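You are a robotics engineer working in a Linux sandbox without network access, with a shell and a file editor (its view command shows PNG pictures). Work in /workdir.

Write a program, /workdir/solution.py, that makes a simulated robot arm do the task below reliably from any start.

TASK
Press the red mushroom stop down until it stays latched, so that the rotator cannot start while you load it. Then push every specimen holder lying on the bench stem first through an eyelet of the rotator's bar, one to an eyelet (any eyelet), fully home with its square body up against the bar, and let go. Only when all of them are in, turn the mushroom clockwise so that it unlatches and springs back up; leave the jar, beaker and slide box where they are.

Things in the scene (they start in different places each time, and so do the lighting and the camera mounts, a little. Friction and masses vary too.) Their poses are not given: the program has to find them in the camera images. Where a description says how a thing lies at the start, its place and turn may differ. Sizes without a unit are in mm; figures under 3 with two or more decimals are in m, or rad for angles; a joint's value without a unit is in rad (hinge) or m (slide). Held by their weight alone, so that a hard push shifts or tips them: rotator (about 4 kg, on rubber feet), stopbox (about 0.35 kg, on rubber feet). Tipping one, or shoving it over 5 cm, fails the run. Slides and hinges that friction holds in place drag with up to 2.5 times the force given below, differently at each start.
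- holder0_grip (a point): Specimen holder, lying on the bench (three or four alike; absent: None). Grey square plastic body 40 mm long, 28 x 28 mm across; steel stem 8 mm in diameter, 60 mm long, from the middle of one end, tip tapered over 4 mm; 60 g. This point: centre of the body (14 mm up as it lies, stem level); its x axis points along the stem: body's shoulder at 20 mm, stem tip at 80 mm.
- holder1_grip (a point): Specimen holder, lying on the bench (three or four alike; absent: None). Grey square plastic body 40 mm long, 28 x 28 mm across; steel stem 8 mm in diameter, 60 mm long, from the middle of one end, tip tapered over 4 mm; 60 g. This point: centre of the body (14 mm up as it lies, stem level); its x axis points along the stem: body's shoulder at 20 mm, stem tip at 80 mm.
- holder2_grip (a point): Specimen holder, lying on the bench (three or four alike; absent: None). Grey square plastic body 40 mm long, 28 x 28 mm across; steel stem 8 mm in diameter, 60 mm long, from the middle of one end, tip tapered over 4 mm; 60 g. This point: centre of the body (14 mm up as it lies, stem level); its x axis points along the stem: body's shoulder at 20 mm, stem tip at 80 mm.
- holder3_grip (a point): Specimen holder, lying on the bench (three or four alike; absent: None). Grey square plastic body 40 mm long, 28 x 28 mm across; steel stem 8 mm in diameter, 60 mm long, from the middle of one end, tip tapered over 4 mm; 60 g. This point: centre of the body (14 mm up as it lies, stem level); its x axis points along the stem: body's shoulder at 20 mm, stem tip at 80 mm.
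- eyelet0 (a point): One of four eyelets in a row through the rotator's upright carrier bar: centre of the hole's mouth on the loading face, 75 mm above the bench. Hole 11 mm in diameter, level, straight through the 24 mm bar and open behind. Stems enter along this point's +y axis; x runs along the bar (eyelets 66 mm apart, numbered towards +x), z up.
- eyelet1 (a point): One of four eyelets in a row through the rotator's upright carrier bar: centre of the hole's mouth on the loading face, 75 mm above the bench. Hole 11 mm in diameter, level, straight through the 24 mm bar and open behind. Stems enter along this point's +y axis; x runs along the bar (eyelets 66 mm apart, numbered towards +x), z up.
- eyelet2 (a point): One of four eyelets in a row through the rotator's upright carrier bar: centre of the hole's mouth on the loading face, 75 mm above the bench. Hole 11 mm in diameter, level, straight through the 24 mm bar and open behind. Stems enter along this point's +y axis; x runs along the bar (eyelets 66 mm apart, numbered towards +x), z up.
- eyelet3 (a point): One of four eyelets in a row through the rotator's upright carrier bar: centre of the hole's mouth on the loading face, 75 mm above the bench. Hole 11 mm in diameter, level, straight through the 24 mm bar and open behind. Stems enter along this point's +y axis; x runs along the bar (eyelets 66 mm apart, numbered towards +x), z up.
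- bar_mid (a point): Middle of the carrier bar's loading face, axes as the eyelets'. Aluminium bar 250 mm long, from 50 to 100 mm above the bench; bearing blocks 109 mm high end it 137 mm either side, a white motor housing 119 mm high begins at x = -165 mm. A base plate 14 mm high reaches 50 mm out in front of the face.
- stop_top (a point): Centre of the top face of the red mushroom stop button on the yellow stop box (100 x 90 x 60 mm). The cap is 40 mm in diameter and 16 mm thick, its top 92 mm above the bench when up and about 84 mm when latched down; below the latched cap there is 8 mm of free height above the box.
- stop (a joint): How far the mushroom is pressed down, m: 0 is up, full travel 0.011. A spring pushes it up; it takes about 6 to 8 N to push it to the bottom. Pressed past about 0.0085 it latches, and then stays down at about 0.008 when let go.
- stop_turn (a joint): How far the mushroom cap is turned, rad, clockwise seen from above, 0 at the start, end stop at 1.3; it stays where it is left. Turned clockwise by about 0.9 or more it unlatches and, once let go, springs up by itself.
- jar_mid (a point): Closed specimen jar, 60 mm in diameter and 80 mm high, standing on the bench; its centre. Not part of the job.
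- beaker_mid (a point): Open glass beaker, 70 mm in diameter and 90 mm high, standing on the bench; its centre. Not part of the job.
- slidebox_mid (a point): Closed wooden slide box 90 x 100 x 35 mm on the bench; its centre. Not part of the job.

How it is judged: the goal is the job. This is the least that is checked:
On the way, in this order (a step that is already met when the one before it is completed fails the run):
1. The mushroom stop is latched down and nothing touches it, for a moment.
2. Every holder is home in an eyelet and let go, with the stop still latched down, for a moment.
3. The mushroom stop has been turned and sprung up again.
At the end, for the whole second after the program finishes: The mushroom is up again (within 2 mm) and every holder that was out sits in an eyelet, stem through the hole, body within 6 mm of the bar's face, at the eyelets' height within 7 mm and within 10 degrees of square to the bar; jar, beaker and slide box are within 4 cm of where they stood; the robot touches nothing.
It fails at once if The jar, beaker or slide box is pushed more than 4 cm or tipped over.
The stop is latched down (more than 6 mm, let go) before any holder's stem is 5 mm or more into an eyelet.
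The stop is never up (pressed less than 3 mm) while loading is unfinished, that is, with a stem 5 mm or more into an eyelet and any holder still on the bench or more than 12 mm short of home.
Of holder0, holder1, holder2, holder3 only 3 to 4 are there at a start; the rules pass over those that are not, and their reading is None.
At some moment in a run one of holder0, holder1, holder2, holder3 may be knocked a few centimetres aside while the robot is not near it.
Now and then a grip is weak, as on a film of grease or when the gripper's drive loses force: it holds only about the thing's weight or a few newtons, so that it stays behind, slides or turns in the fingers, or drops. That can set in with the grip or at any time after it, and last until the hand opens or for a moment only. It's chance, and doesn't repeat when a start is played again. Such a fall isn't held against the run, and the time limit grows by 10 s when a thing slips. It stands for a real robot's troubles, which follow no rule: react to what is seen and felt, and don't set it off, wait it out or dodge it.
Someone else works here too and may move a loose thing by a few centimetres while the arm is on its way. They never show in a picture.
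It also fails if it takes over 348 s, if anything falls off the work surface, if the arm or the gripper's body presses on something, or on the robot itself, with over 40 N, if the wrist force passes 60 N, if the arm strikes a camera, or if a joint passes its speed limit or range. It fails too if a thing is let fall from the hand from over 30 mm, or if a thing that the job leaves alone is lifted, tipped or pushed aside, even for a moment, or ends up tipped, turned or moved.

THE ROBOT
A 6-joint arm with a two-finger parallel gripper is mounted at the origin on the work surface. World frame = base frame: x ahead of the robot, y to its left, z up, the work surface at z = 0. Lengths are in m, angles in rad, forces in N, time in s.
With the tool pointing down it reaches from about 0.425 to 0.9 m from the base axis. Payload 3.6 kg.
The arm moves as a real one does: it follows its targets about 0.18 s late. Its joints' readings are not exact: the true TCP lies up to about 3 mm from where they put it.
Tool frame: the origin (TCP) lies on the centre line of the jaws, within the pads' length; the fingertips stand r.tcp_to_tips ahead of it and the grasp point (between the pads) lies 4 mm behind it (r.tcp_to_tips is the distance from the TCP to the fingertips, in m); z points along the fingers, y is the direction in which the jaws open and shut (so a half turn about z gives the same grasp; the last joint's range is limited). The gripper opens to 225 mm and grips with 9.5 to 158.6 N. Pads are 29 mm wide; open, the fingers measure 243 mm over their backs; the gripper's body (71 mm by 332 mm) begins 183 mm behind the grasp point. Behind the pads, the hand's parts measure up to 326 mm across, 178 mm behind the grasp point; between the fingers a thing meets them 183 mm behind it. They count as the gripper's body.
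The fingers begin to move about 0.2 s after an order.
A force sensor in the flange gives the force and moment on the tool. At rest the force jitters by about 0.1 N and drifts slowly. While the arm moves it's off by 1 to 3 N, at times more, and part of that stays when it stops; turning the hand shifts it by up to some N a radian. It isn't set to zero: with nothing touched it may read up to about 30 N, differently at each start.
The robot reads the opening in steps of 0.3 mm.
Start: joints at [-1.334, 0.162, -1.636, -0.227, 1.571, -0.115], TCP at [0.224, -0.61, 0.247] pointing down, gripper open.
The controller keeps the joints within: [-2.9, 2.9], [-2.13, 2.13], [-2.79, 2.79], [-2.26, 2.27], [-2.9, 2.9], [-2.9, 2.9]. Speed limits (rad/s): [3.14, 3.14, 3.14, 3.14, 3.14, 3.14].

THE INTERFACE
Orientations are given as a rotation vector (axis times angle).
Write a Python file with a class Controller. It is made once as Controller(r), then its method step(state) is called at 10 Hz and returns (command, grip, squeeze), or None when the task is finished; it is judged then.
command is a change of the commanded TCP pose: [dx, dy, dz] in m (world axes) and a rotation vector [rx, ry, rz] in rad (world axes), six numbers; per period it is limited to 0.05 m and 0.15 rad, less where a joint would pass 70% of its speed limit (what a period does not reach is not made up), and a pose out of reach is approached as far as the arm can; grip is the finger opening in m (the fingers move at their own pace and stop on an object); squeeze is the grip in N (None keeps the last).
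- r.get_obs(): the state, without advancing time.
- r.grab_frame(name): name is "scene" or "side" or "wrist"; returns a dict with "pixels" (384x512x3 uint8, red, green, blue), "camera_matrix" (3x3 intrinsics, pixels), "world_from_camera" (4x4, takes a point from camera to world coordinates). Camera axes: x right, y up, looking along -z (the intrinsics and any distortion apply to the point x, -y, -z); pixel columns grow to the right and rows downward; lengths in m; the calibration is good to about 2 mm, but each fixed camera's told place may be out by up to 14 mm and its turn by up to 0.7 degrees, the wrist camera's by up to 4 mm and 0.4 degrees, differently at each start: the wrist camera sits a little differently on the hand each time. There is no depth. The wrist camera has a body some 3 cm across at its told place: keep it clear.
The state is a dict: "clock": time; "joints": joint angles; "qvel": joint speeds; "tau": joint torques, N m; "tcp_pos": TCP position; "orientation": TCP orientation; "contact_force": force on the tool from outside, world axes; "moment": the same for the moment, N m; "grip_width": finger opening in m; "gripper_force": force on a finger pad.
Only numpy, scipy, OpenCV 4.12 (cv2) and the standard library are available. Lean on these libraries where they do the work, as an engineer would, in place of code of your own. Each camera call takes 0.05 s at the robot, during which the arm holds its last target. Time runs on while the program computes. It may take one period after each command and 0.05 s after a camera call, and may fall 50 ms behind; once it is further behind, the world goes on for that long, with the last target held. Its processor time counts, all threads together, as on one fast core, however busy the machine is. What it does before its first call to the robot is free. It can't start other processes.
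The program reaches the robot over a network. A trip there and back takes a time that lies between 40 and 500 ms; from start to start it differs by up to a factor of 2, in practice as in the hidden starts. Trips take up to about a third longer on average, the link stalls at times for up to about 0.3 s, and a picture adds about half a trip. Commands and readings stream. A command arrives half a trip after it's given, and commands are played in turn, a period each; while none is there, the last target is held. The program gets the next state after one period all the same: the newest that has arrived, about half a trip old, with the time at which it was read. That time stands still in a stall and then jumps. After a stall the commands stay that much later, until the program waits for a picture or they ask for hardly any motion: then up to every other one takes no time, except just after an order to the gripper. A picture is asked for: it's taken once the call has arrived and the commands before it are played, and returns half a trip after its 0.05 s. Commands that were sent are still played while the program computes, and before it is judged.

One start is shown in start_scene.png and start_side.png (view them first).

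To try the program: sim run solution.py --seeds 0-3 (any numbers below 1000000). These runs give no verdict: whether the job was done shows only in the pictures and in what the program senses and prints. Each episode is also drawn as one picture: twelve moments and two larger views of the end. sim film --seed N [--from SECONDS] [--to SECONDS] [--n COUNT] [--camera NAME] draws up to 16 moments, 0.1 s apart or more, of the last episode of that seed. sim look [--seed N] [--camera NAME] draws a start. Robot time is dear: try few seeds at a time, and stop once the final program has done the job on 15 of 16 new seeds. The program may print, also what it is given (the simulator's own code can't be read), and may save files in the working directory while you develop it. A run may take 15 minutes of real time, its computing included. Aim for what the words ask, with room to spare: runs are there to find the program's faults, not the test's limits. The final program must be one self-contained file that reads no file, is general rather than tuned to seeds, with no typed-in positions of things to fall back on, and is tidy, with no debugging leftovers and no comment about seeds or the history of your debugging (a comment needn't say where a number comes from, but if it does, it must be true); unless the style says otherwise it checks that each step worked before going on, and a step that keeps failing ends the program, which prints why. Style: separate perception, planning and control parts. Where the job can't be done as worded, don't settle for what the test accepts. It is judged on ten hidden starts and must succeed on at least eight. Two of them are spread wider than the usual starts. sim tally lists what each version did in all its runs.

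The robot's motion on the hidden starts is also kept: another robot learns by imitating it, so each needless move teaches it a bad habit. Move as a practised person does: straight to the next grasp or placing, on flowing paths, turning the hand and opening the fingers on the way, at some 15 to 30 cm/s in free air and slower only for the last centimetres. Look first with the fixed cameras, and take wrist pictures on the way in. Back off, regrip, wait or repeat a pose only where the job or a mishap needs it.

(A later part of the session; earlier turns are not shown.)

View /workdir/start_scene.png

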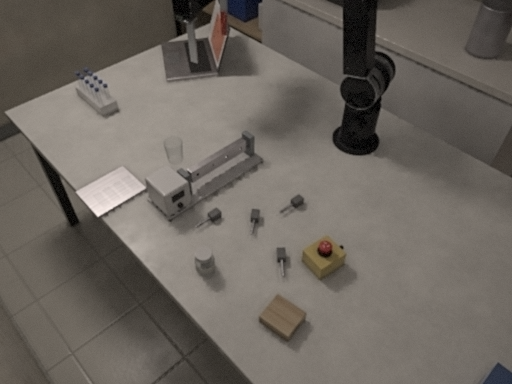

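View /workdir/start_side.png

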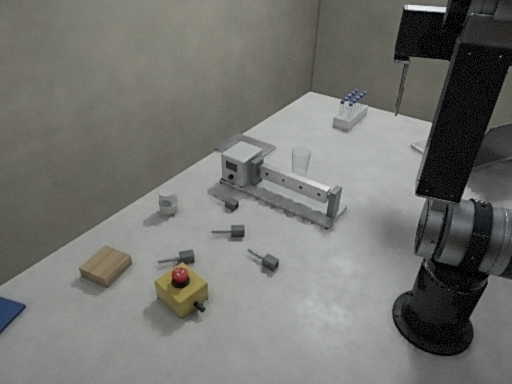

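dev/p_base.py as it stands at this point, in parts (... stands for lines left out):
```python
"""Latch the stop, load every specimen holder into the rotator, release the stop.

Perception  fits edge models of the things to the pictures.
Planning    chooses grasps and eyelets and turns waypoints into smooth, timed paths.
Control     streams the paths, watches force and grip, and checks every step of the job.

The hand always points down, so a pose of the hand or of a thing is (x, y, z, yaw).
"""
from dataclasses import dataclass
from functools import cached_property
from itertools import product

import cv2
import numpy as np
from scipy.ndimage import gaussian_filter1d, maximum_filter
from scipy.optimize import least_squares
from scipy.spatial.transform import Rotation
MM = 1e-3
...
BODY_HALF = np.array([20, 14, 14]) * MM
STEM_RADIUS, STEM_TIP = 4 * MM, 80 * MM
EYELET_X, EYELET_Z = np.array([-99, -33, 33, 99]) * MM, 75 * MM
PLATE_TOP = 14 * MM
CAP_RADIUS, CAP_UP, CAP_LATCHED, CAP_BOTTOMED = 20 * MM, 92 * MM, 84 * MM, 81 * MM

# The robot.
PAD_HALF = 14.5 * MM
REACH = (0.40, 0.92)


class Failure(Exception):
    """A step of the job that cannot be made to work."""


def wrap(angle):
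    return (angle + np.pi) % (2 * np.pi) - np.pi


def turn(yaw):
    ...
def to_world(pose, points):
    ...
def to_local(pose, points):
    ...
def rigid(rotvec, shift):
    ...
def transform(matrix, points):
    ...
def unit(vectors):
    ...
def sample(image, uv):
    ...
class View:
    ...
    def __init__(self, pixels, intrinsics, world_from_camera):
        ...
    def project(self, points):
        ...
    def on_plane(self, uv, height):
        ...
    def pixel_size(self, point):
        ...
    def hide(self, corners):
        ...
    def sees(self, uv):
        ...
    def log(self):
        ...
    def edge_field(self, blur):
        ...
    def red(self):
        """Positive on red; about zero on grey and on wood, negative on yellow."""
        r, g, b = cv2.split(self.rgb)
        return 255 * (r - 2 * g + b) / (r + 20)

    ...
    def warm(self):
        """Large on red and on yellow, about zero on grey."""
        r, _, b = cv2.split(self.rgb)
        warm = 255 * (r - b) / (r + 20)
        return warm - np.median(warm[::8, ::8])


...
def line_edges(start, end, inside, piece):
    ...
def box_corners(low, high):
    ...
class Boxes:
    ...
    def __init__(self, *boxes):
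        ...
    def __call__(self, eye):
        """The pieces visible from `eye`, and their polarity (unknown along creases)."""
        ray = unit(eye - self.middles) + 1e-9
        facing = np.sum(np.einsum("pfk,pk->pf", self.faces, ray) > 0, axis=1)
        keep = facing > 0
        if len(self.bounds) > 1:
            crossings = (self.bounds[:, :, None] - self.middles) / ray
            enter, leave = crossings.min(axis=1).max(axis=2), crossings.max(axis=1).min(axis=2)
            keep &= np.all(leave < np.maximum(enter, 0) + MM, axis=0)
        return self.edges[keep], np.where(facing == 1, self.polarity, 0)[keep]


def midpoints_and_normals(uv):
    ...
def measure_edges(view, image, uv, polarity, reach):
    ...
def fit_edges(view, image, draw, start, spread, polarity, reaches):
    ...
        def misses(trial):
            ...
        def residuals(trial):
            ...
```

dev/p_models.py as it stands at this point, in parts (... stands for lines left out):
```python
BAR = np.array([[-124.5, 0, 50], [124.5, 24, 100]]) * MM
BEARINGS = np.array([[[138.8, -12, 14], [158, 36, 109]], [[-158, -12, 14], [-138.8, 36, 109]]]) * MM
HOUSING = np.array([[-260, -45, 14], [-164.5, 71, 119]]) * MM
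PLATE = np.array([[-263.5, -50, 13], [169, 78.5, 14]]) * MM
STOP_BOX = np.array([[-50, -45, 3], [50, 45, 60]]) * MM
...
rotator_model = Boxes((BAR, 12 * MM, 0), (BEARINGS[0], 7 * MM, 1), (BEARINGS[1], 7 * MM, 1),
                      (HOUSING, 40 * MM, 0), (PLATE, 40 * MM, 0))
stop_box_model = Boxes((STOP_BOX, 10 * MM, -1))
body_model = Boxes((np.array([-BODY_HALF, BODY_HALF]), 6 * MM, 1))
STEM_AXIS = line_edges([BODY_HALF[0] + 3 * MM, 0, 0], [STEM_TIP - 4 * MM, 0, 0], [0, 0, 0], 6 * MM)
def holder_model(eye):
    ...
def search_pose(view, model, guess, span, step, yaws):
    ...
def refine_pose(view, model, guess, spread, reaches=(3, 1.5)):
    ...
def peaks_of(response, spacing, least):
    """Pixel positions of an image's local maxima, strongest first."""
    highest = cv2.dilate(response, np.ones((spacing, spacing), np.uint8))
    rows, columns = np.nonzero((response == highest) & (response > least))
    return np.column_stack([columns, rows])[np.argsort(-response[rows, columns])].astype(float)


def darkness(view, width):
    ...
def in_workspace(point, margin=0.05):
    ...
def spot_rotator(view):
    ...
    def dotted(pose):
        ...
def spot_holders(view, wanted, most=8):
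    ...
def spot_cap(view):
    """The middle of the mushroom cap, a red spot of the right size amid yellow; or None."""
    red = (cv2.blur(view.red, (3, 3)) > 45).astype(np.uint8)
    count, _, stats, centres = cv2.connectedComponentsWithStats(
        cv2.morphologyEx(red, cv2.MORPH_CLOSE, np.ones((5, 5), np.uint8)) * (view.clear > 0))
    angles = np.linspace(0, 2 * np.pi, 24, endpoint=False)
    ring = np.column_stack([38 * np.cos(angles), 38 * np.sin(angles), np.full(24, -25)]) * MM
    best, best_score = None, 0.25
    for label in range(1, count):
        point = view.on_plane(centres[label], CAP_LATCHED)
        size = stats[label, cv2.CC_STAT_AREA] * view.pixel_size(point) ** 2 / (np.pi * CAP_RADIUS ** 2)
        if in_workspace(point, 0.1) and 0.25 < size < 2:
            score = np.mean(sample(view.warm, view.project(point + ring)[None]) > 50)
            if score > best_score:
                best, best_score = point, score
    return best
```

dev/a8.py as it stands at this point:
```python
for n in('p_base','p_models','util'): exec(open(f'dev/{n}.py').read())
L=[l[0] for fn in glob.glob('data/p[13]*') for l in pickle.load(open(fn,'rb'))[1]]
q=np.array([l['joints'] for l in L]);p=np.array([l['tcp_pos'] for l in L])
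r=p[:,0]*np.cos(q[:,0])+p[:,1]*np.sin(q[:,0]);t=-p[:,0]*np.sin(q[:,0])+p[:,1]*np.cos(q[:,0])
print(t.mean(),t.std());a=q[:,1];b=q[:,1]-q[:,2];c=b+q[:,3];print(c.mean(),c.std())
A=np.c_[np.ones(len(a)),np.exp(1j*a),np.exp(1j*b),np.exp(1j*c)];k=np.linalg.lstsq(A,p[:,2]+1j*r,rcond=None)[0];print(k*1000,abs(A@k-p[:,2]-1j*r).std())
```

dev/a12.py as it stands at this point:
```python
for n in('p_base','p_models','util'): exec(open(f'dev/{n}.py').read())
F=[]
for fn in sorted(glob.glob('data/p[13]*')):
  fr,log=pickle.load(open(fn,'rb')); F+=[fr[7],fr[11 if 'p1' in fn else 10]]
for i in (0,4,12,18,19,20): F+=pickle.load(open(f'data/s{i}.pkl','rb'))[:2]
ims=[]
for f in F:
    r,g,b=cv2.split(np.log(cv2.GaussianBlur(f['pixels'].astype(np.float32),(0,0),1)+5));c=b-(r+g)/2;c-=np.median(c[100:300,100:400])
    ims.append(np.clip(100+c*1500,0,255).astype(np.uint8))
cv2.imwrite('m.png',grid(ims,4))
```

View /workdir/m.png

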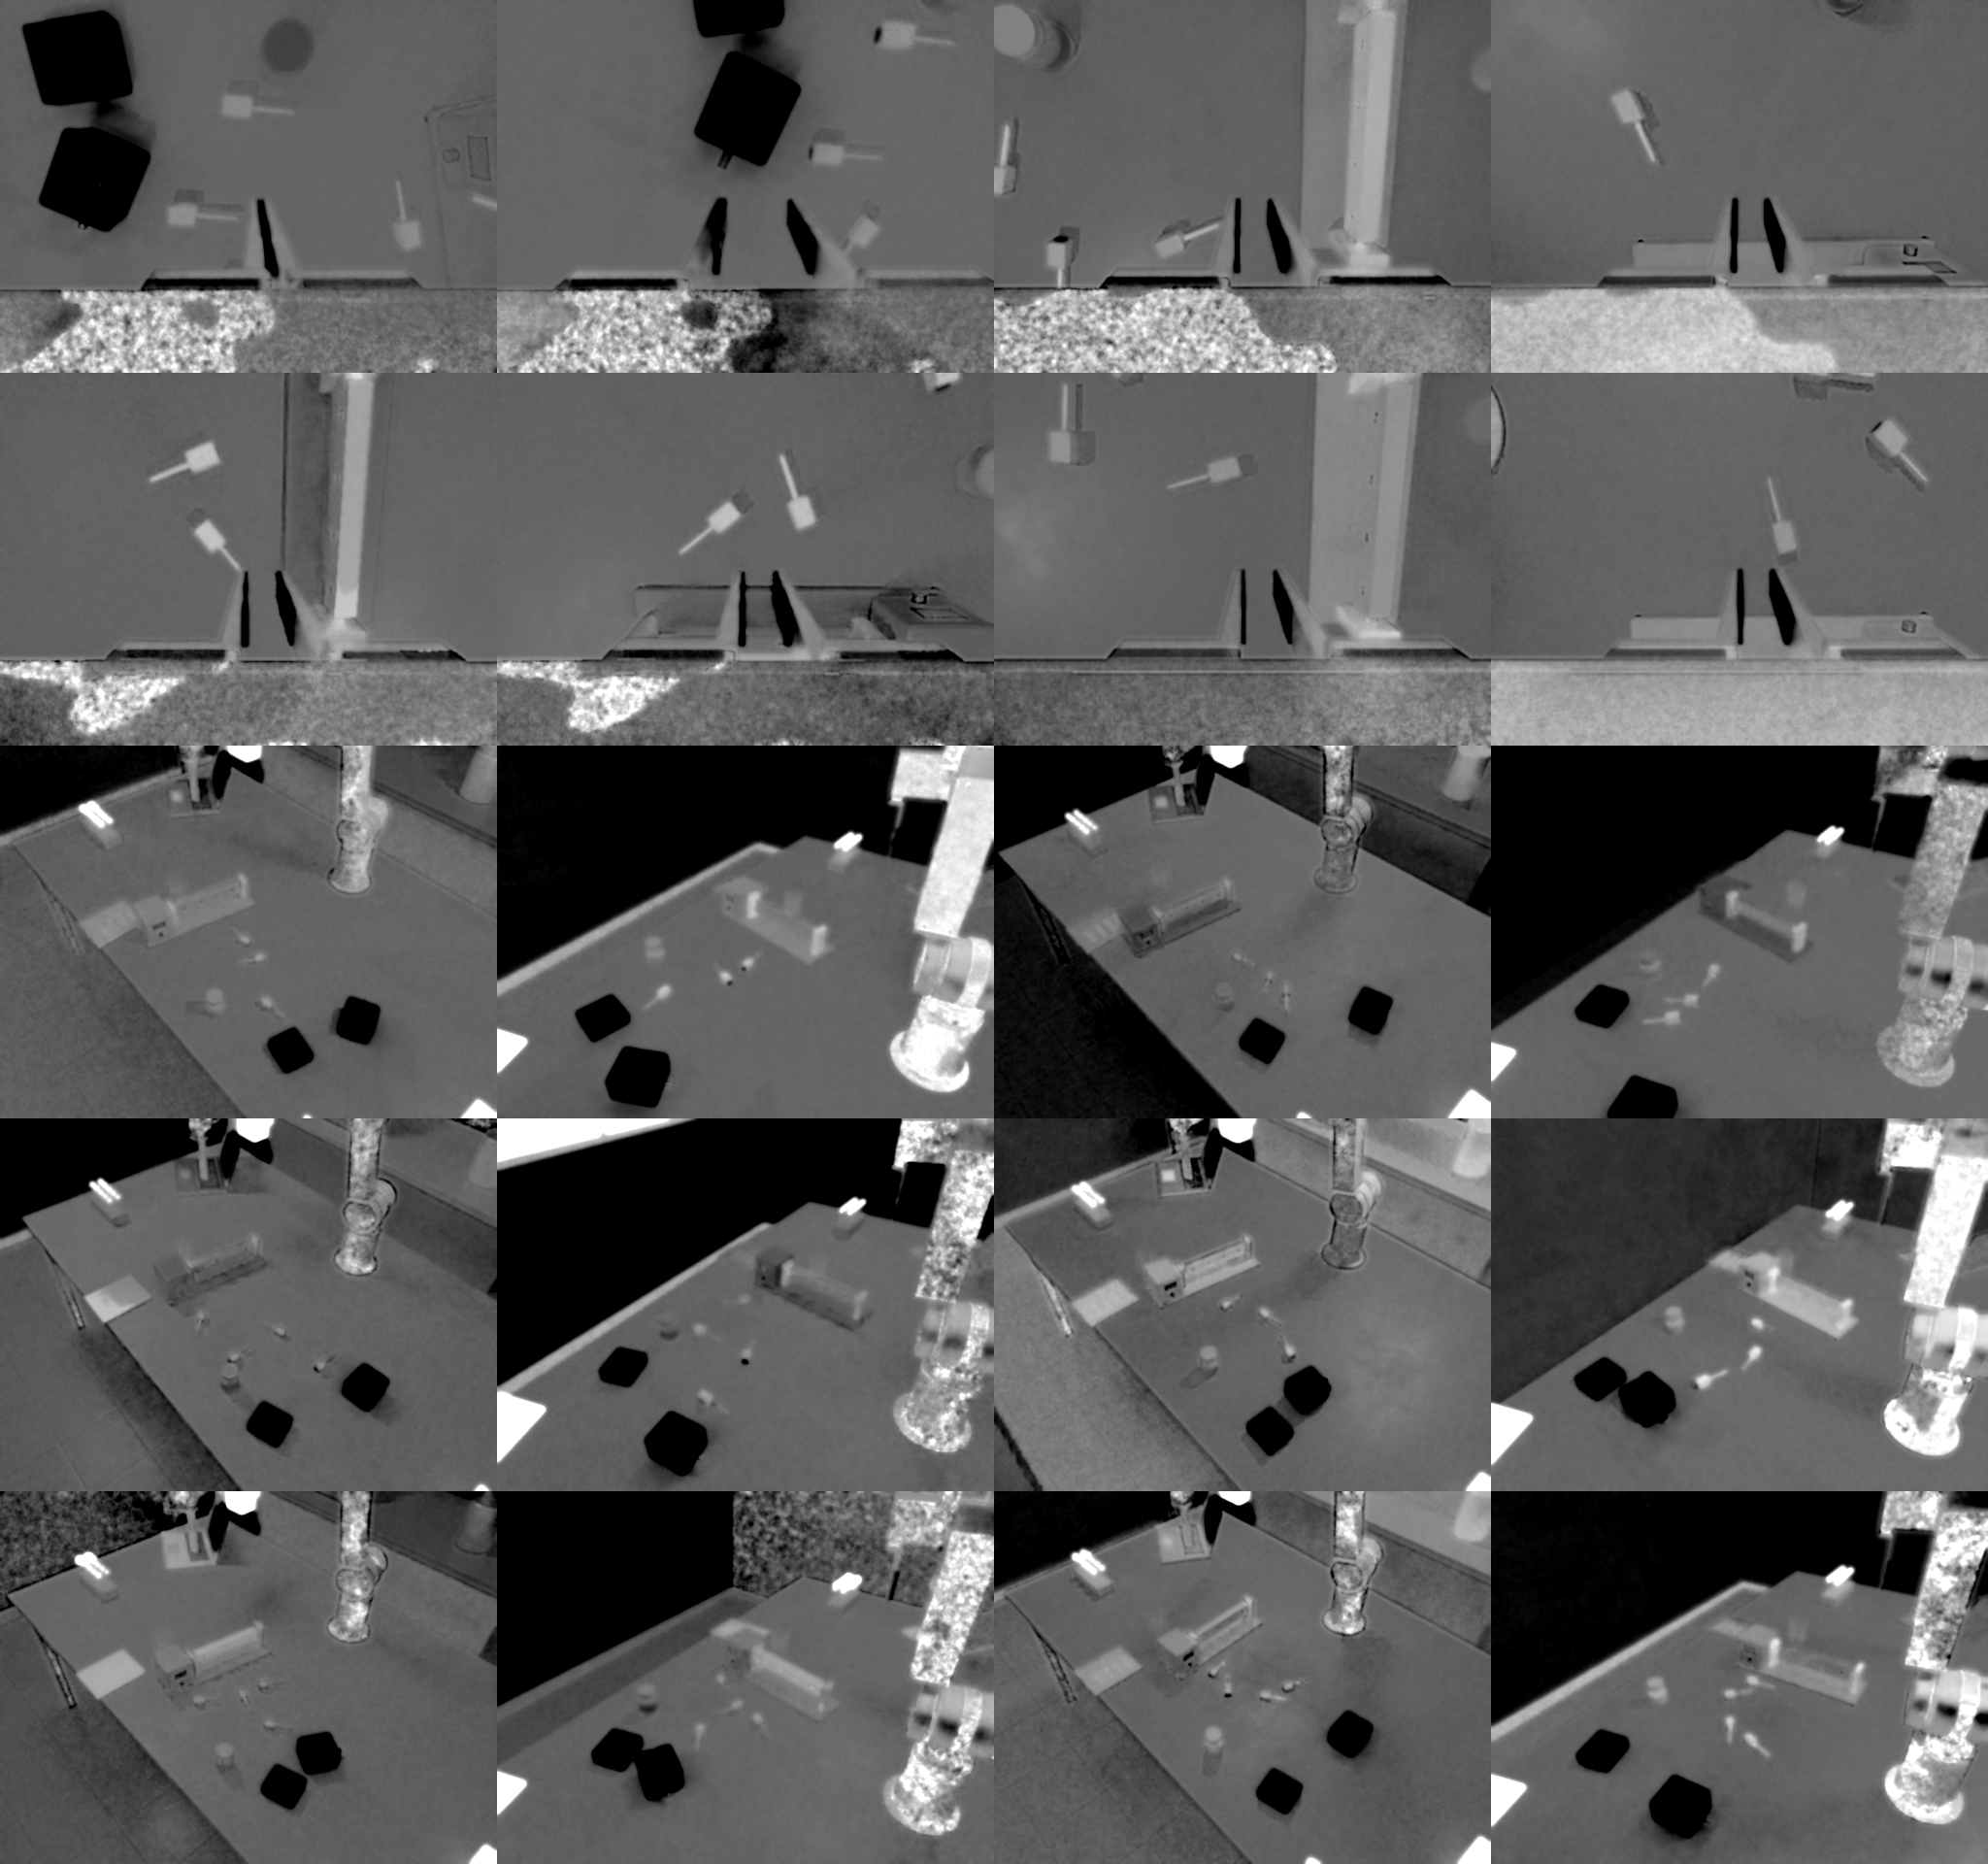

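```bash
cd /workdir; cat > dev/part1.py <<'E'
"""Latch the stop, load every specimen holder into the rotator, release the stop.

Perception  fits edge models of the things to the pictures.
Planning    chooses grasps and eyelets and turns waypoints into smooth, timed paths.
Control     streams the paths, watches force and grip, and checks every step of the job.

The hand always points down, so a pose of the hand or of a thing is (x, y, z, yaw).
"""
from dataclasses import dataclass
from functools import cached_property
from itertools import product

import cv2
import numpy as np
from scipy.ndimage import gaussian_filter1d, maximum_filter
from scipy.optimize import least_squares, linear_sum_assignment
from scipy.spatial.transform import Rotation

cv2.setNumThreads(1)

MM = 1e-3
UP = np.array([0, 0, 1, 0])

# A holder, about the centre of its body, stem along x.
BODY = np.array([[-20, -14, -14], [20, 14, 14]]) * MM
SHOULDER, BODY_HALF = 20 * MM, 14 * MM
STEM_RADIUS, STEM_TIP = 4 * MM, 80 * MM
STEM = np.array([[SHOULDER, -STEM_RADIUS, -STEM_RADIUS], [STEM_TIP, STEM_RADIUS, STEM_RADIUS]])

# The rotator, about the point of the bench under the middle of the bar's loading face.
EYELET_X, EYELET_Z = np.array([-99, -33, 33, 99]) * MM, 75 * MM
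BAR = np.array([[-124.5, 0, 50], [124.5, 24, 100]]) * MM
BEARINGS = np.array([[[138.8, -12, 14], [158, 36, 109]], [[-158, -12, 14], [-138.8, 36, 109]]]) * MM
HOUSING = np.array([[-260, -45, 14], [-164.5, 71, 119]]) * MM
PLATE = np.array([[-263.5, -50, 13], [169, 78.5, 14]]) * MM

# The stop, about the point of the bench under the cap.
STOP_BOX = np.array([[-50, -45, 3], [50, 45, 60]]) * MM
CAP_RADIUS, CAP_UP, CAP_LATCHED, CAP_TRAVEL = 20 * MM, 92 * MM, 84 * MM, 11 * MM
CAP_DOME = 8 * MM  # from the cap's top down to the rim that a camera above it sees

# The robot.
PAD_HALF, FINGER_THICKNESS = 14.5 * MM, 10 * MM
REACH = (0.425, 0.9)
ARM_OFFSET = 0.075  # of the arm's plane from the base axis


class Failure(Exception):
    """A step of the job that cannot be made to work."""


def wrap(angle):
    return (angle + np.pi) % (2 * np.pi) - np.pi


def turn(yaw):
    c, s = np.cos(yaw), np.sin(yaw)
    return np.array([[c, -s, 0], [s, c, 0], [0, 0, 1]])


def to_world(pose, points):
    return np.asarray(points) @ turn(pose[3]).T + pose[:3]


def to_local(pose, points):
    return (np.asarray(points) - pose[:3]) @ turn(pose[3])


def shifted(pose, x=0.0, y=0.0, z=0.0, yaw=0.0):
    """A pose given relative to another."""
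    return np.append(to_world(pose, [x, y, z]), pose[3] + yaw)


def at_height(pose, height):
    return pose + UP * (height - pose[2])


def apart(a, b):
    """Level distance between two points or poses."""
    return np.hypot(a[0] - b[0], a[1] - b[1])


def rigid(rotvec, shift):
    matrix = np.eye(4)
    matrix[:3, :3] = Rotation.from_rotvec(rotvec).as_matrix()
    matrix[:3, 3] = shift
    return matrix


def transform(matrix, points):
    return np.asarray(points) @ matrix[:3, :3].T + matrix[:3, 3]


def pose_of(matrix):
    return np.append(matrix[:3, 3], np.arctan2(matrix[1, 0], matrix[0, 0]))


def unit(vectors):
    return vectors / (np.linalg.norm(vectors, axis=-1, keepdims=True) + 1e-12)


def corners(box):
    return np.array(list(product(*zip(*box))))


def in_workspace(point, margin):
    return point[0] > 0.1 and REACH[0] - margin < np.hypot(*point[:2]) < REACH[1] + margin


# ======================================================================================
# Perception: pictures and edge fitting
# ======================================================================================

def sample(image, uv):
    """Bilinear samples of an image at an array of pixel positions."""
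    flat = np.ascontiguousarray(uv, np.float32).reshape(len(uv), -1, 2)
    values = cv2.remap(image, flat, None, cv2.INTER_LINEAR, borderMode=cv2.BORDER_REPLICATE)
    return values.reshape(uv.shape[:-1] + image.shape[2:])


def square(width):
    return np.ones((round(width) | 1,) * 2, np.uint8)


def peaks_of(response, spacing, least):
    """Pixel positions of an image's local maxima, strongest first."""
    rows, columns = np.nonzero((response == cv2.dilate(response, square(spacing))) & (response > least))
    return np.column_stack([columns, rows])[np.argsort(-response[rows, columns])].astype(float)


class View:
    """A picture with its camera; `clear` is 0 where something known hides the scene."""

    def __init__(self, pixels, intrinsics, world_from_camera, hand=None):
        self.rgb = pixels.astype(np.float32)
        self.focal, self.centre = np.diag(intrinsics)[:2], intrinsics[:2, 2]
        self.hand = hand
        self.place(world_from_camera)
        self.clear = np.zeros(pixels.shape[:2], np.float32)
        self.clear[3:-3, 3:-3] = 1
        self.fields = {}

    def place(self, world_from_camera):
        self.matrix = world_from_camera
        self.axes, self.eye = world_from_camera[:3, :3] * [1, -1, -1], world_from_camera[:3, 3]

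    def project(self, points):
        local = (points - self.eye) @ self.axes
        return local[..., :2] / np.maximum(local[..., 2:], 0.01) * self.focal + self.centre

    def on_plane(self, uv, height):
        ray = self.axes @ np.append((uv - self.centre) / self.focal, 1)
        return self.eye + ray * (height - self.eye[2]) / ray[2]

    def pixel_size(self, point):
        return (point - self.eye) @ self.axes[:, 2] / self.focal[0]

    def hide(self, points):
        hull = cv2.convexHull(np.round(self.project(points)).astype(np.int32))
        cv2.fillConvexPoly(self.clear, hull, 0)
        self.fields.clear()

    def sees(self, uv):
        return sample(self.clear, uv) > 0.99

    @cached_property
    def grey(self):
        return cv2.cvtColor(self.rgb, cv2.COLOR_RGB2GRAY)

    @cached_property
    def shade(self):
        """Log brightness, in which an edge is as strong in shadow as in light."""
        return 150 * np.log(self.grey + 10)

    @cached_property
    def tint(self):
        """How much bluer than the bench a pixel is. Shadows hardly show in it."""
        r, g, b = cv2.split(np.log(cv2.GaussianBlur(self.rgb, (0, 0), 0.6) + 5))
        tint = 1500 * (b - (r + g) / 2)
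        return tint - np.median(tint[150:270:4, 100:400:4])

    @cached_property
    def blue(self):
        """Steel, aluminium and the holders' plastic, which are bluer than the bench."""
        return np.maximum(self.tint, -5)

    @cached_property
    def red(self):
        """Positive on red; about zero on grey and on wood, negative on yellow."""
        r, g, b = cv2.split(self.rgb)
        return 255 * (r - 2 * g + b) / (r + 20)

    @cached_property
    def warm(self):
        """Large on red and on yellow, about zero on grey."""
        r, _, b = cv2.split(self.rgb)
        return 255 * (r - b) / (r + 20)

    def edge_field(self, layer, blur):
        """The saturated gradient of a layer (two channels) and the `clear` mask."""
        if (layer, blur) not in self.fields:
            smooth = cv2.GaussianBlur(getattr(self, layer), (0, 0), blur) * float(np.hypot(1, blur) / 32)
            gx, gy = cv2.Scharr(smooth, -1, 1, 0), cv2.Scharr(smooth, -1, 0, 1)
            size = cv2.magnitude(gx, gy) + 6
            self.fields[layer, blur] = cv2.merge([gx / size, gy / size, self.clear])
        return self.fields[layer, blur]


@dataclass
class Cue:
    """Edges to look for in one layer of a view. A model maps a camera position to its cues."""
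    layer: str
    edges: np.ndarray     # (pieces, 3, 3): the ends of each piece, and a point on its inner side
    polarity: np.ndarray  # 1 where the layer is higher outside, -1 where lower, 0 where unknown


def line_edges(start, end, inside, piece):
    count = max(1, round(np.linalg.norm(np.subtract(end, start)) / piece))
    knots = np.linspace(start, end, count + 1)
    return np.stack([knots[:-1], knots[1:], np.tile(inside, (count, 1))], axis=1)


class Boxes:
    """The edges of a thing made of boxes, each given as (bounds, piece length, polarity)."""

    def __init__(self, *boxes):
        self.bounds = np.array([bounds for bounds, _, _ in boxes])
        edges, faces, polarity = [], [], []
        for bounds, piece, sign in boxes:
            for (a, b), i, j in product(((0, 1), (1, 2), (2, 0)), (0, 1), (0, 1)):
                ends = bounds + [[2 * MM], [-2 * MM]]
                ends[:, a], ends[:, b] = bounds[i, a], bounds[j, b]
                for edge in line_edges(*ends, bounds.mean(axis=0), piece):
                    edges.append(edge)
                    faces.append([np.eye(3)[a] * (2 * i - 1), np.eye(3)[b] * (2 * j - 1)])
                    polarity.append(sign)
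        self.edges, self.faces, self.polarity = map(np.array, (edges, faces, polarity))
        self.middles = self.edges[:, :2].mean(axis=1)

    def cue(self, layer, eye):
        """The pieces visible from `eye`; along creases their polarity is unknown."""
        ray = unit(eye - self.middles) + 1e-9
        facing = np.sum(np.einsum("pfk,pk->pf", self.faces, ray) > 0, axis=1)
        keep = facing > 0
        if len(self.bounds) > 1:
            crossings = (self.bounds[:, :, None] - self.middles) / ray
            enter, leave = crossings.min(axis=1).max(axis=2), crossings.max(axis=1).min(axis=2)
            keep &= np.all(leave < np.maximum(enter, 0) + MM, axis=0)
        return Cue(layer, self.edges[keep], np.where(facing == 1, self.polarity, 0)[keep])


def top_edges(box, piece):
    """The rim of a box's top face."""
    edges = Boxes((box, piece, 0)).edges
    edges = edges[np.all(edges[:, :2, 2] == box[1, 2], axis=1)]
    edges[:, 2, 2] = box[1, 2]
    return edges


def midpoints_and_normals(uv):
    """Midpoints and outward normals of projected pieces."""
    middle = (uv[:, 0] + uv[:, 1]) / 2
    normal = unit(uv[:, 1] - uv[:, 0])[:, ::-1] * [1, -1]
    outward = np.sum(normal * (middle - uv[:, 2]), axis=1, keepdims=True)
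    return middle, normal * np.where(outward < 0, -1, 1)


def level_grid(span, step):
    ticks = np.arange(-round(span / step), round(span / step) + 1) * step
    return np.array(list(product(ticks, ticks, [0])))


def match_cue(view, cue, pose, shifts, blur):
    """How well a cue matches (1 at best) with its thing at `pose`, moved by each of `shifts`."""
    edges = to_world(pose, cue.edges)
    middle, normal = midpoints_and_normals(view.project(edges))
    moved = view.project(edges[:, :2].mean(axis=1) + np.eye(4, 3)[:, None] * MM)
    motion = (moved[:3] - moved[3]) / MM
    seen = sample(view.edge_field(cue.layer, blur), middle + np.tensordot(shifts, motion, 1))
    nx, ny = normal.astype(np.float32).T
    across = seen[..., 0] * nx + seen[..., 1] * ny
    askew = np.abs(seen[..., 0] * ny - seen[..., 1] * nx)
    sign = np.float32(cue.polarity)
    match = np.where(sign == 0, np.abs(across), np.maximum(across * sign, -0.2)) - askew
    return (match * seen[..., 2]).sum(axis=1) / np.maximum(seen[..., 2].sum(axis=1), 0.7 * len(edges))


def search_pose(view, model, guess, span, step, turns):
    """Try a model on a grid of places and turns about a guess; returns the best and its score."""
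    shifts = level_grid(span, step)
    blur = max(0.5, round(step / view.pixel_size(guess[:3])) / 2)
    best, best_score = guess, -np.inf
    for angle in turns:
        pose = guess + [0, 0, 0, angle]
        cues = model(to_local(pose, view.eye))
        score = np.mean([match_cue(view, cue, pose, shifts, blur) for cue in cues], axis=0)
        if score.max() > best_score:
            best, best_score = pose + np.append(shifts[score.argmax()], 0), score.max()
    return best, best_score


def measure_edges(view, cue, uv, reach):
    """Find each projected piece within `reach` pixels: its point, its normal and a weight."""
    middle, normal = midpoints_and_normals(uv)
    offsets = np.arange(-reach - 1.5, reach + 1.51, 0.125)
    along = np.linspace(uv[:, 0], uv[:, 1], 7, axis=1)
    strips = along[:, :, None] + offsets[:, None] * normal[:, None, None]
    profiles = sample(getattr(view, cue.layer), strips).mean(axis=1)
    slope = 8 * gaussian_filter1d(profiles, 4.5, order=1, mode="nearest")
    sign = np.broadcast_to(cue.polarity, len(uv))[:, None]
    slope = np.where(sign == 0, np.abs(slope), np.maximum(slope * sign, 0))
    peaks = np.where(slope == maximum_filter(slope, (1, 9)), slope, 0) * (np.abs(offsets) <= reach)
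    best = np.argmax(peaks * np.exp(-0.5 * (offsets / reach) ** 2), axis=1)
    weight = np.clip((peaks[np.arange(len(uv)), best] - 1.5) / 8, 0, 1)
    return middle + offsets[best, None] * normal, normal, weight * view.sees(along).all(axis=1)


def fit_edges(view, cues, place, start, spread, reaches):
    """Fit the parameters of `place` (parameters, model points -> world points) to a view.

    `spread` is how far each parameter may plausibly lie from `start`. Returns the
    parameters and the share of the visible edges that the picture bears out.
    """
    start, spread = np.asarray(start, float), np.asarray(spread, float)
    ends = np.concatenate([cue.edges[:, :2] for cue in cues])
    scaled = np.zeros(len(start))
    for reach in reaches:
        found = [measure_edges(view, cue, view.project(place(start + scaled * spread, cue.edges)), reach)
                 for cue in cues]
        point, normal, weight = map(np.concatenate, zip(*found))

        def misses(trial):
            middle = view.project(place(start + trial * spread, ends)).mean(axis=1)
            return np.sum((middle - point) * normal, axis=1)

        def residuals(trial):
            miss = misses(trial) / (0.3 * reach)
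            return np.append(np.sign(miss) * np.sqrt(weight * np.log1p(miss ** 2)), trial)

        scaled = least_squares(residuals, scaled, method="lm", xtol=1e-3, ftol=1e-4).x
    fitted = start + scaled * spread
    visible = view.sees(view.project(place(fitted, ends))).all(axis=1).sum()
    return fitted, np.sum(weight * (np.abs(misses(scaled)) < 1.2)) / max(visible, 0.3 * len(ends))


def refine_pose(view, model, guess, spread, reaches=(3, 1.5)):
    return fit_edges(view, model(to_local(guess, view.eye)), to_world, guess, spread, reaches)


# ======================================================================================
# Perception: the things
# ======================================================================================

ROTATOR_BOXES = Boxes((BAR, 12 * MM, 0), (BEARINGS[0], 7 * MM, 1), (BEARINGS[1], 7 * MM, 1),
                      (HOUSING, 40 * MM, 0), (PLATE, 40 * MM, 0))
BAR_OUTLINE = Boxes((BAR, 25 * MM, -1))
STOP_OUTLINE = Boxes((STOP_BOX, 10 * MM, -1))
BODY_OUTLINE = Boxes((BODY, 6 * MM, 1))
BODY_TOP = top_edges(BODY, 6 * MM)
STEM_AXIS = line_edges([SHOULDER + 3 * MM, 0, 0], [STEM_TIP - 4 * MM, 0, 0], [0, 0, 0], 4.5 * MM)
STEM_END = line_edges([STEM_TIP - MM, -2 * MM, 0], [STEM_TIP - MM, 2 * MM, 0], [0, 0, 0], MM)
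CIRCLE = np.array([turn(angle)[:, 0] for angle in np.linspace(0, 2 * np.pi, 37)])
CAP_RIM = np.stack([CIRCLE[:-1], CIRCLE[1:], 0 * CIRCLE[1:]], axis=1) * CAP_RADIUS


def rotator_model(eye):
    return [ROTATOR_BOXES.cue("shade", eye)]


def rotator_close_model(eye):
    return [ROTATOR_BOXES.cue("grey", eye), BAR_OUTLINE.cue("blue", eye)]


def stop_box_model(eye):
    return [STOP_OUTLINE.cue("warm", eye)]


def stem_sides(eye):
    side = STEM_RADIUS * unit(np.array([0, -eye[2], eye[1]])) * [[1], [1], [0]]
    behind_body = SHOULDER - BODY_HALF * eye[0] / np.abs(eye[1:]).max()
    axis = STEM_AXIS[STEM_AXIS[:, 0, 0] > behind_body]
    return np.concatenate([axis + side, axis - side])


def holder_model(eye):
    return [BODY_OUTLINE.cue("shade", eye), Cue("blue", np.concatenate([BODY_TOP, stem_sides(eye)]), -1)]


def far_holder_model(eye):
    """From afar the stem is a thin line, mostly darker than the bench."""
    body, stem = BODY_OUTLINE.cue("shade", eye), stem_sides(eye)
    dark = stem[::2]
    return [Cue("shade", np.concatenate([body.edges, dark]), np.append(body.polarity, np.ones(len(dark)))),
            Cue("blue", np.concatenate([BODY_TOP[::2], stem[::2]]), -1)]


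def spot_rotator(view):
    """Find the rotator in a fixed view by its row of dark eyelets; returns pose and score."""
    smooth = cv2.GaussianBlur(view.shade, (0, 0), 1.0)
    xx, xy, yy = (cv2.Sobel(smooth, cv2.CV_32F, 2 - n, n) for n in range(3))
    dots = np.maximum((xx + yy) / 2 - np.hypot((xx - yy) / 2, xy), 0)
    points = [view.on_plane(uv, EYELET_Z) for uv in peaks_of(dots, 5, 6)]
    points = np.array([point for point in points if in_workspace(point, 0.12)][:120]).reshape(-1, 3)
    gaps = np.linalg.norm(points[:, None] - points, axis=2)
    guesses = []
    for first, last in ((0, 3), (0, 2), (1, 3)):
        for i, j in np.argwhere(np.abs(gaps / (EYELET_X[last] - EYELET_X[first]) - 1) < 0.07):
            along = unit(points[j] - points[i])
            middle = (points[i] + points[j] - along * (EYELET_X[first] + EYELET_X[last])) / 2
            pose = np.array([*middle[:2], 0, np.arctan2(along[1], along[0])])
            if to_local(pose, view.eye)[1] < 0:
                guesses.append(pose)
    near_dot = np.minimum(cv2.dilate(dots, square(3)), 22)
    row = np.array([[x, 0, EYELET_Z] for x in np.linspace(EYELET_X[0], EYELET_X[-1], 7)])

    def dotted(pose):
        values = sample(near_dot, view.project(to_world(pose, row)))
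        return values[::2].sum() - values[1::2].sum()

    found = [search_pose(view, rotator_model, pose, 6 * MM, 2 * MM, np.linspace(-0.03, 0.03, 5))
             for pose in sorted(guesses, key=dotted)[-6:]]
    return max(found, key=lambda result: result[1], default=(None, 0.0))


def measure_rotator(view, guess, span):
    """The rotator's pose from a wrist view, looked for within `span` of a guess; or None."""
    if span:
        guess, _ = search_pose(view, rotator_model, guess, span, 3 * MM, np.linspace(-0.09, 0.09, 11))
    pose, support = refine_pose(view, rotator_close_model, guess, [5 * MM, 5 * MM, 4 * MM, 0.03], (5, 2.5, 1.5))
    return pose if support > 0.25 else None


def spot_holders(view, model, wanted, most):
    """Holders at the places that `wanted` accepts: a list of (pose, score), best first."""
    body = 2 * BODY_HALF / view.pixel_size(view.on_plane(view.centre, BODY_HALF))
    dark = cv2.morphologyEx(cv2.blur(view.shade, (3, 3)), cv2.MORPH_BLACKHAT, square(3 * body))
    blue = cv2.morphologyEx(cv2.blur(view.blue, (3, 3)), cv2.MORPH_TOPHAT, square(3 * body))
    likely = np.sqrt(np.clip(dark, 0, 90) * np.clip(np.minimum(blue, view.blue), 0, 60)) * view.clear
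    peaks = peaks_of(cv2.GaussianBlur(likely, (0, 0), 0.3 * body), body, 10)
    places = [view.on_plane(uv, 1.7 * BODY_HALF) for uv in peaks]
    found = []
    for x, y, _ in [place for place in places if wanted(place)][:most]:
        pose, _ = search_pose(view, model, np.array([x, y, BODY_HALF, 0]), 15 * MM, 3 * MM,
                              np.linspace(-np.pi, np.pi, 40, endpoint=False))
        found.append(search_pose(view, model, pose, 3 * MM, MM, np.linspace(-0.09, 0.09, 7)))
    distinct = []
    for pose, score in sorted(found, key=lambda result: -result[1]):
        if all(apart(pose, other) > 2 * BODY_HALF for other, _ in distinct):
            distinct.append((pose, score))
    return distinct


def spot_cap(view):
    """The middle of the mushroom cap, a red spot of the right size amid yellow; or None."""
    red = (cv2.blur(view.red, (3, 3)) * view.clear > 45).astype(np.uint8)
    count, _, stats, centres = cv2.connectedComponentsWithStats(
        cv2.morphologyEx(red, cv2.MORPH_CLOSE, square(5)))
    ring = (38 * CIRCLE - [0, 0, 25]) * MM
    best, best_score = None, 0.25
    for label in range(1, count):
        point = view.on_plane(centres[label], CAP_UP - CAP_DOME / 2)
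        size = stats[label, cv2.CC_STAT_AREA] * view.pixel_size(point) ** 2 / (np.pi * CAP_RADIUS ** 2)
        if in_workspace(point, 0.12) and 0.2 < size < 2:
            score = np.mean(sample(view.tint, view.project(point + ring)) < -150)
            if score > best_score:
                best, best_score = point, score
    return best


@dataclass
class Stop:
    pose: np.ndarray  # of the box
    top: float        # the cap's height, from its size and its parallax against the box


def measure_stop(view, top):
    """The stop in a wrist view, its cap expected at height `top`; or None."""
    cap = spot_cap(view)
    if cap is None:
        return None
    box, _ = search_pose(view, stop_box_model, np.array([*cap[:2], 0, 0]), 9 * MM, 3 * MM,
                         np.linspace(0, np.pi, 36, endpoint=False))
    box, box_support = refine_pose(view, stop_box_model, box, [5 * MM, 5 * MM, MM, 0.1], (5, 2.5, 1.5))

    def place(rise, points):
        return points + [box[0] + rise[0], box[1] + rise[1], rise[2] - CAP_DOME]

    rise, cap_support = fit_edges(view, [Cue("red", CAP_RIM, -1)], place, [0, 0, top],
                                  [0.02 * MM, 0.02 * MM, 20 * MM], (5, 3))
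    return Stop(at_height(box, 0), rise[2]) if min(box_support, cap_support) > 0.4 else None


HAND_PARTS = [np.array(points) * MM for points in (
    [[x, y, z] for x in (-17, 17) for y, z in ((-3, -10), (11, -10), (-2, 180), (24, 180))],
    corners([[-40, 12, 176], [36, 100, 190]]))]
HAND_BODY = corners([[-40, -166, 185], [29.5, 166, 260]]) * MM


class Cameras:
    """Takes pictures and corrects what the cameras tell about themselves."""

    WRIST_FOCAL_SCALE = 0.99  # the wrist camera's focal length over the one it tells

    def __init__(self, robot):
        self.robot = robot
        self.corrections = {"scene": np.eye(4), "side": np.eye(4), "wrist": np.eye(4)}
        self.camera_from_tool = np.eye(4)

    def view_of(self, name, frame, hand=None):
        scale = self.WRIST_FOCAL_SCALE if name == "wrist" else 1
        return View(frame["pixels"], frame["camera_matrix"] * [scale, scale, 1],
                    frame["world_from_camera"] @ self.corrections[name], hand)

    def fixed(self, name):
        return self.view_of(name, self.robot.grab_frame(name))

    def wrist(self):
        """A wrist view with the hand's pose at that moment, and the hand masked out."""
        frame = self.robot.grab_frame("wrist")
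        view = self.view_of("wrist", frame, pose_of(frame["world_from_camera"] @ self.camera_from_tool))
        half_open = [0, self.robot.get_obs()["grip_width"] / 2, 0]
        for part, side in product(HAND_PARTS, (-1, 1)):
            view.hide(to_world(view.hand, (part + half_open) * [1, side, 1]))
        view.hide(to_world(view.hand, HAND_BODY))
        return view

    def calibrate_wrist(self):
        """Find how the wrist camera sits from the open pads' edges. The arm must be at rest."""
        frame, state = self.robot.grab_frame("wrist"), self.robot.get_obs()
        told = frame["world_from_camera"]
        self.camera_from_tool = np.linalg.inv(told) @ rigid(state["orientation"], state["tcp_pos"])
        tips, edges = self.robot.tcp_to_tips, []
        for y in np.array([-1, 1]) * (state["grip_width"] / 2 + 1.1 * MM):
            inside = [0, y, -30 * MM]
            edges += [line_edges([-11 * MM, y, tips], [11 * MM, y, tips], inside, 4 * MM),
                      line_edges([-13.9 * MM, y, 4 * MM], [-13.9 * MM, y, -86 * MM], inside, 10 * MM)]

        def place(error, points):
            return transform(told @ rigid(error[3:], error[:3]) @ self.camera_from_tool, points)

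        error, support = fit_edges(self.view_of("wrist", frame), [Cue("grey", np.concatenate(edges), 1)],
                                   place, np.zeros(6), [5 * MM] * 3 + [0.003] * 3, (9, 3, 1.5))
        if support < 0.4:
            raise Failure("the finger pads cannot be made out in the wrist picture")
        self.corrections["wrist"] = np.linalg.inv(rigid(error[3:], error[:3]))

    def register(self, name, view, seen, actual):
        """Move a fixed camera so that the points it has `seen` come to lie at their `actual` places."""
        uv, told = view.project(seen), view.matrix

        def residuals(error):
            self.corrections[name] = rigid(error[3:] * 0.007, error[:3] * 8 * MM)
            view.place(told @ self.corrections[name])
            return np.append(view.project(actual) - uv, error)

        residuals(least_squares(residuals, np.zeros(6)).x)

E
cat > dev/util.py <<'E'
import pickle,glob,time,sys
np.set_printoptions(precision=2,suppress=True,linewidth=220)
def big(v,k=3): return cv2.resize(v.rgb[...,::-1].astype(np.uint8),None,fx=k,fy=k,interpolation=cv2.INTER_CUBIC)
def paint(im,uv,k=3,col=(0,255,0)):
    for a,b,_ in uv:
        a,b=a+(b-a)*.2,b-(b-a)*.2
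        cv2.line(im,tuple(((a*k+(k-1)/2)*16).round().astype(int)),tuple(((b*k+(k-1)/2)*16).round().astype(int)),col,1,cv2.LINE_AA,4)
def show(im,v,model,p,k,col=(0,255,0)):
    for c in model(to_local(p,v.eye)): paint(im,v.project(to_world(p,c.edges)),k,col)
def V(f): return View(f['pixels'],f['camera_matrix'],f['world_from_camera'])
def grid(ims,n):
    ims=list(ims)
    while len(ims)%n: ims.append(ims[0]*0)
    return np.vstack([np.hstack(ims[i:i+n]) for i in range(0,len(ims),n)])
class Fake:
    tcp_to_tips=.008
    def grab_frame(s,n): return s.f
    def get_obs(s): return s.f['obs']
def cams(fr):
    r=Fake();c=Cameras(r);r.f=[f for f in fr if f['name']=='wrist'][0];c.calibrate_wrist()
    def W(f): r.f=f; return c.wrist()
    return c,W
E
cat > dev/b1.py <<'E'
for n in('part1','util'): exec(open(f'dev/{n}.py').read())
ims=[]
for fn in sorted(glob.glob('data/p[13]*')):
  fr,log=pickle.load(open(fn,'rb'));c,W=cams(fr);print(fn,c.corrections['wrist'][:3,3]*1000)
  rot=spot_rotator(V(fr[1]))[0]
  if 'p3' in fn:
    rot=measure_rotator(W(fr[5]),rot,.045)
    for i in range(3,11):
        p,s=refine_pose(W(fr[i]),rotator_close_model,rot,[5*MM,5*MM,4*MM,.03],(5,2.5,1.5));print(' rot',i,to_local(rot,p[:3])*1000,round(p[2]*1000,1),round((p[3]-rot[3])*1000,1),round(s,2))
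  for i in ((5,7,11) if 'p1' in fn else (7,10,11,12)):
    v=W(fr[i]);H=spot_holders(v,holder_model,lambda q:in_workspace(q,.05) and to_local(rot,q)[1]<-.06,5);b=big(v,2)
    print(i,np.array([s for _,s in H]),np.array([refine_pose(v,holder_model,p,[.003,.003,.0005,.05])[1] for p,_ in H]))
    for p,s in H: show(b,v,holder_model,p,2,(0,255,0) if s>.3 else (0,0,255))
    st=measure_stop(v,.088)
    if st: print('  stop',st.pose*1000,st.top*1000);show(b,v,stop_box_model,st.pose,2);paint(b,v.project(CAP_RIM+[*st.pose[:2],st.top-CAP_DOME]),2)
    b[cv2.resize(v.clear,None,fx=2,fy=2)<.5,0]=200
    if i!=12: ims.append(b[:620])
cv2.imwrite('m.png',grid(ims[:3]+ims[3:6]+ims[8:9]+ims[11:12],2))
for i in range(24):
    fr=pickle.load(open(f'data/s{i}.pkl','rb'));c,W=cams(fr);o=[]
    for k in (0,1):
        v=V(fr[k]);p,s=spot_rotator(v);t=time.process_time()
        H=spot_holders(v,far_holder_model,lambda q:in_workspace(q,.05) and to_local(p,q)[1]<-.03,6);o+=[round(float(s),2),spot_cap(v) is not None,np.array([s for _,s in H])]
    print(i,*o,round(time.process_time()-t,2))
E
OMP_NUM_THREADS=1 python3 dev/b1.py
```

```text
data/p1_1799217241814.pkl [ 0.16  1.91 -3.65]
5 [0.41 0.13] [0.61 0.47]
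7 [0.4  0.4  0.39 0.1 ] [0.62 0.6  0.54 0.36]
  stop [ 597.55  307.04    0.   2700.96] 96.30528115825591
11 [0.38 0.31 0.3 ] [0.57 0.63 0.54]
  stop [ 599.13  309.53    0.   2700.07] 102.89315023738524
data/p3_1799218730794.pkl [ 0.23  1.93 -1.11]
 rot 3 [0.19 0.37 1.38] -0.1 -0.3 0.83
 rot 4 [-0.54 -0.01  0.56] -1.0 -0.2 0.69
 rot 5 [ 0.02  0.   -0.05] -1.6 -0.0 0.71
 rot 6 [-0.23 -0.74  0.15] -1.4 -0.3 0.67
 rot 7 [ 0.76 -1.7   1.04] -0.5 2.7 0.71
 rot 8 [ 2.5  -1.26  0.8 ] -0.7 -0.3 0.69
 rot 9 [ 2.65 -0.39  0.39] -1.1 0.2 0.7
 rot 10 [-0.66  2.23 -6.38] -7.9 5.0 0.21
7 [0.54 0.52 0.38] [0.78 0.81 0.96]
10 [0.45] [0.64]
11 [0.49 0.48 0.28] [0.68 0.66 0.62]
  stop [438.41 420.37   0.   822.62] 81.60467499203807
12 [0.49 0.47 0.25] [0.64 0.66 0.55]
  stop [435.74 418.56   0.   842.46] 76.1684233739742
data/p3_1799218736761.pkl [-0.87  1.37 -4.17]
 rot 3 [ 1.69 -0.03 -0.17] 0.5 1.3 0.75
 rot 4 [ 0.67  0.03 -1.46] -0.8 -0.4 0.74
 rot 5 [-0.03 -0.    0.06] 0.7 0.0 0.77
 rot 6 [ 0.86 -0.56 -1.69] -1.0 -0.3 0.86
 rot 7 [ 2.23 -0.9  -2.65] -2.0 3.3 0.7
 rot 8 [ 4.1  -0.7   0.25] 0.9 -1.7 0.7
 rot 9 [ 3.33 -0.03 -2.03] -1.3 -0.4 0.73
 rot 10 [ 0.7  -1.03  0.2 ] 0.9 2.1 0.44
7 [0.49 0.45] [0.76 0.83]
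10 [0.49 0.45 0.22 0.06] [0.68 0.75 0.83 0.27]
11 [0.59] [0.75]
  stop [545.8  396.34   0.    88.28] 84.16860075329879
12 [0.54] [0.71]
  stop [542.26 394.51   0.    85.08] 72.60791775011204
data/p3_1799218738393.pkl [-4.01  0.21 -4.49]
 rot 3 [1.68 0.81 2.42] 1.3 -3.6 0.42
 rot 4 [0.21 0.06 0.9 ] -0.2 1.8 0.38
 rot 5 [-1.04  0.27 -2.1 ] -3.2 1.1 0.41
 rot 6 [-1.66 -0.93 -0.4 ] -1.5 1.8 0.41
 rot 7 [-9.07 -2.14  0.88] -0.2 1.4 0.54
 rot 8 [ 2.99 -1.74  0.7 ] -0.4 -0.3 0.49
 rot 9 [-5.08 -1.2  -0.12] -1.2 1.0 0.45
 rot 10 [ 2.57  0.22 -0.47] -1.6 -12.6 0.15
7 [0.43 0.33 0.1 ] [0.69 0.54 0.34]
10 [0.47 0.34 0.16] [0.76 0.5  0.64]
11 [0.15 0.13 0.11] [0.38 0.37 0.3 ]
12 [0.1  0.09] [0.2  0.07]
0 0.42 True [0.3  0.28 0.26 0.25 0.05 0.02] 0.4 True [0.4  0.38 0.34 0.06 0.03] 0.4
1 0.47 True [0.29 0.28 0.25 0.23 0.17] 0.49 True [0.48 0.45 0.45 0.38 0.1  0.08] 0.45
2 0.44 True [0.16 0.16 0.15 0.13] 0.41 True [0.35 0.31 0.3  0.28 0.05] 0.38
3 0.46 True [0.32 0.26 0.26 0.2  0.18 0.03] 0.36 True [0.46 0.41 0.39 0.32 0.08 0.07] 0.46
4 0.45 True [0.3  0.29 0.29 0.21 0.08] 0.42 True [0.47 0.45 0.34 0.07 0.07 0.05] 0.45
5 0.4 True [0.27 0.24 0.24 0.2  0.16] 0.45 True [0.44 0.43 0.42 0.36 0.13] 0.38
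6 0.52 True [0.28 0.24 0.2  0.2  0.02] 0.46 True [0.47 0.47 0.41 0.29 0.07] 0.39
7 0.42 True [0.24 0.24 0.23 0.18 0.01] 0.4 True [0.47 0.45 0.42 0.36 0.1  0.03] 0.47
8 0.5 True [0.33 0.27 0.23 0.07 0.03] 0.45 True [0.47 0.43 0.42 0.04] 0.33
9 0.45 True [0.28 0.28 0.24 0.2  0.08 0.06] 0.35 True [0.39 0.37 0.35 0.31 0.11 0.03] 0.48
10 0.5 True [0.34 0.31 0.28 0.05] 0.42 True [0.44 0.37 0.35 0.07 0.03 0.02] 0.5
11 0.43 True [0.34 0.33 0.33 0.31 0.26 0.08] 0.47 True [0.39 0.39 0.37 0.27 0.05 0.04] 0.52
12 0.43 True [0.23 0.22 0.2  0.2  0.17] 0.47 True [0.37 0.32 0.3  0.28 0.08 0.07] 0.46
13 0.39 True [0.3  0.27 0.26 0.25 0.24] 0.4 True [0.38 0.3  0.3  0.29] 0.32
14 0.46 True [0.23 0.19 0.11] 0.43 True [0.44 0.44 0.34 0.15 0.15 0.08] 0.56
15 0.47 True [0.27 0.23 0.22 0.18] 0.47 True [0.31 0.3  0.3  0.22 0.07] 0.55
16 0.44 True [0.28 0.26 0.22 0.08 0.07 0.02] 0.4 True [0.43 0.35 0.35 0.09 0.08 0.07] 0.51
17 0.41 True [0.26 0.25 0.21 0.18] 0.46 True [0.58 0.51 0.49 0.49] 0.31
18 0.52 True [0.37 0.33 0.26 0.1  0.03] 0.45 True [0.4  0.37 0.27 0.09 0.06] 0.34
19 0.45 True [0.33 0.26 0.24 0.24 0.22 0.06] 0.46 True [0.35 0.31 0.31 0.25 0.07 0.05] 0.39
20 0.49 True [0.32 0.26 0.25 0.24 0.24 0.04] 0.48 True [0.45 0.44 0.4  0.35 0.09] 0.31
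21 0.45 True [0.3  0.21 0.2  0.16 0.15 0.  ] 0.39 True [0.39 0.35 0.32 0.29 0.13 0.06] 0.48
22 0.41 True [0.26 0.26 0.19 0.19 0.08 0.02] 0.39 True [0.42 0.41 0.37 0.37 0.07 0.06] 0.47
23 0.39 True [0.31 0.29 0.19 0.09 0.06] 0.34 True [0.5  0.38 0.15 0.14 0.11] 0.35
```

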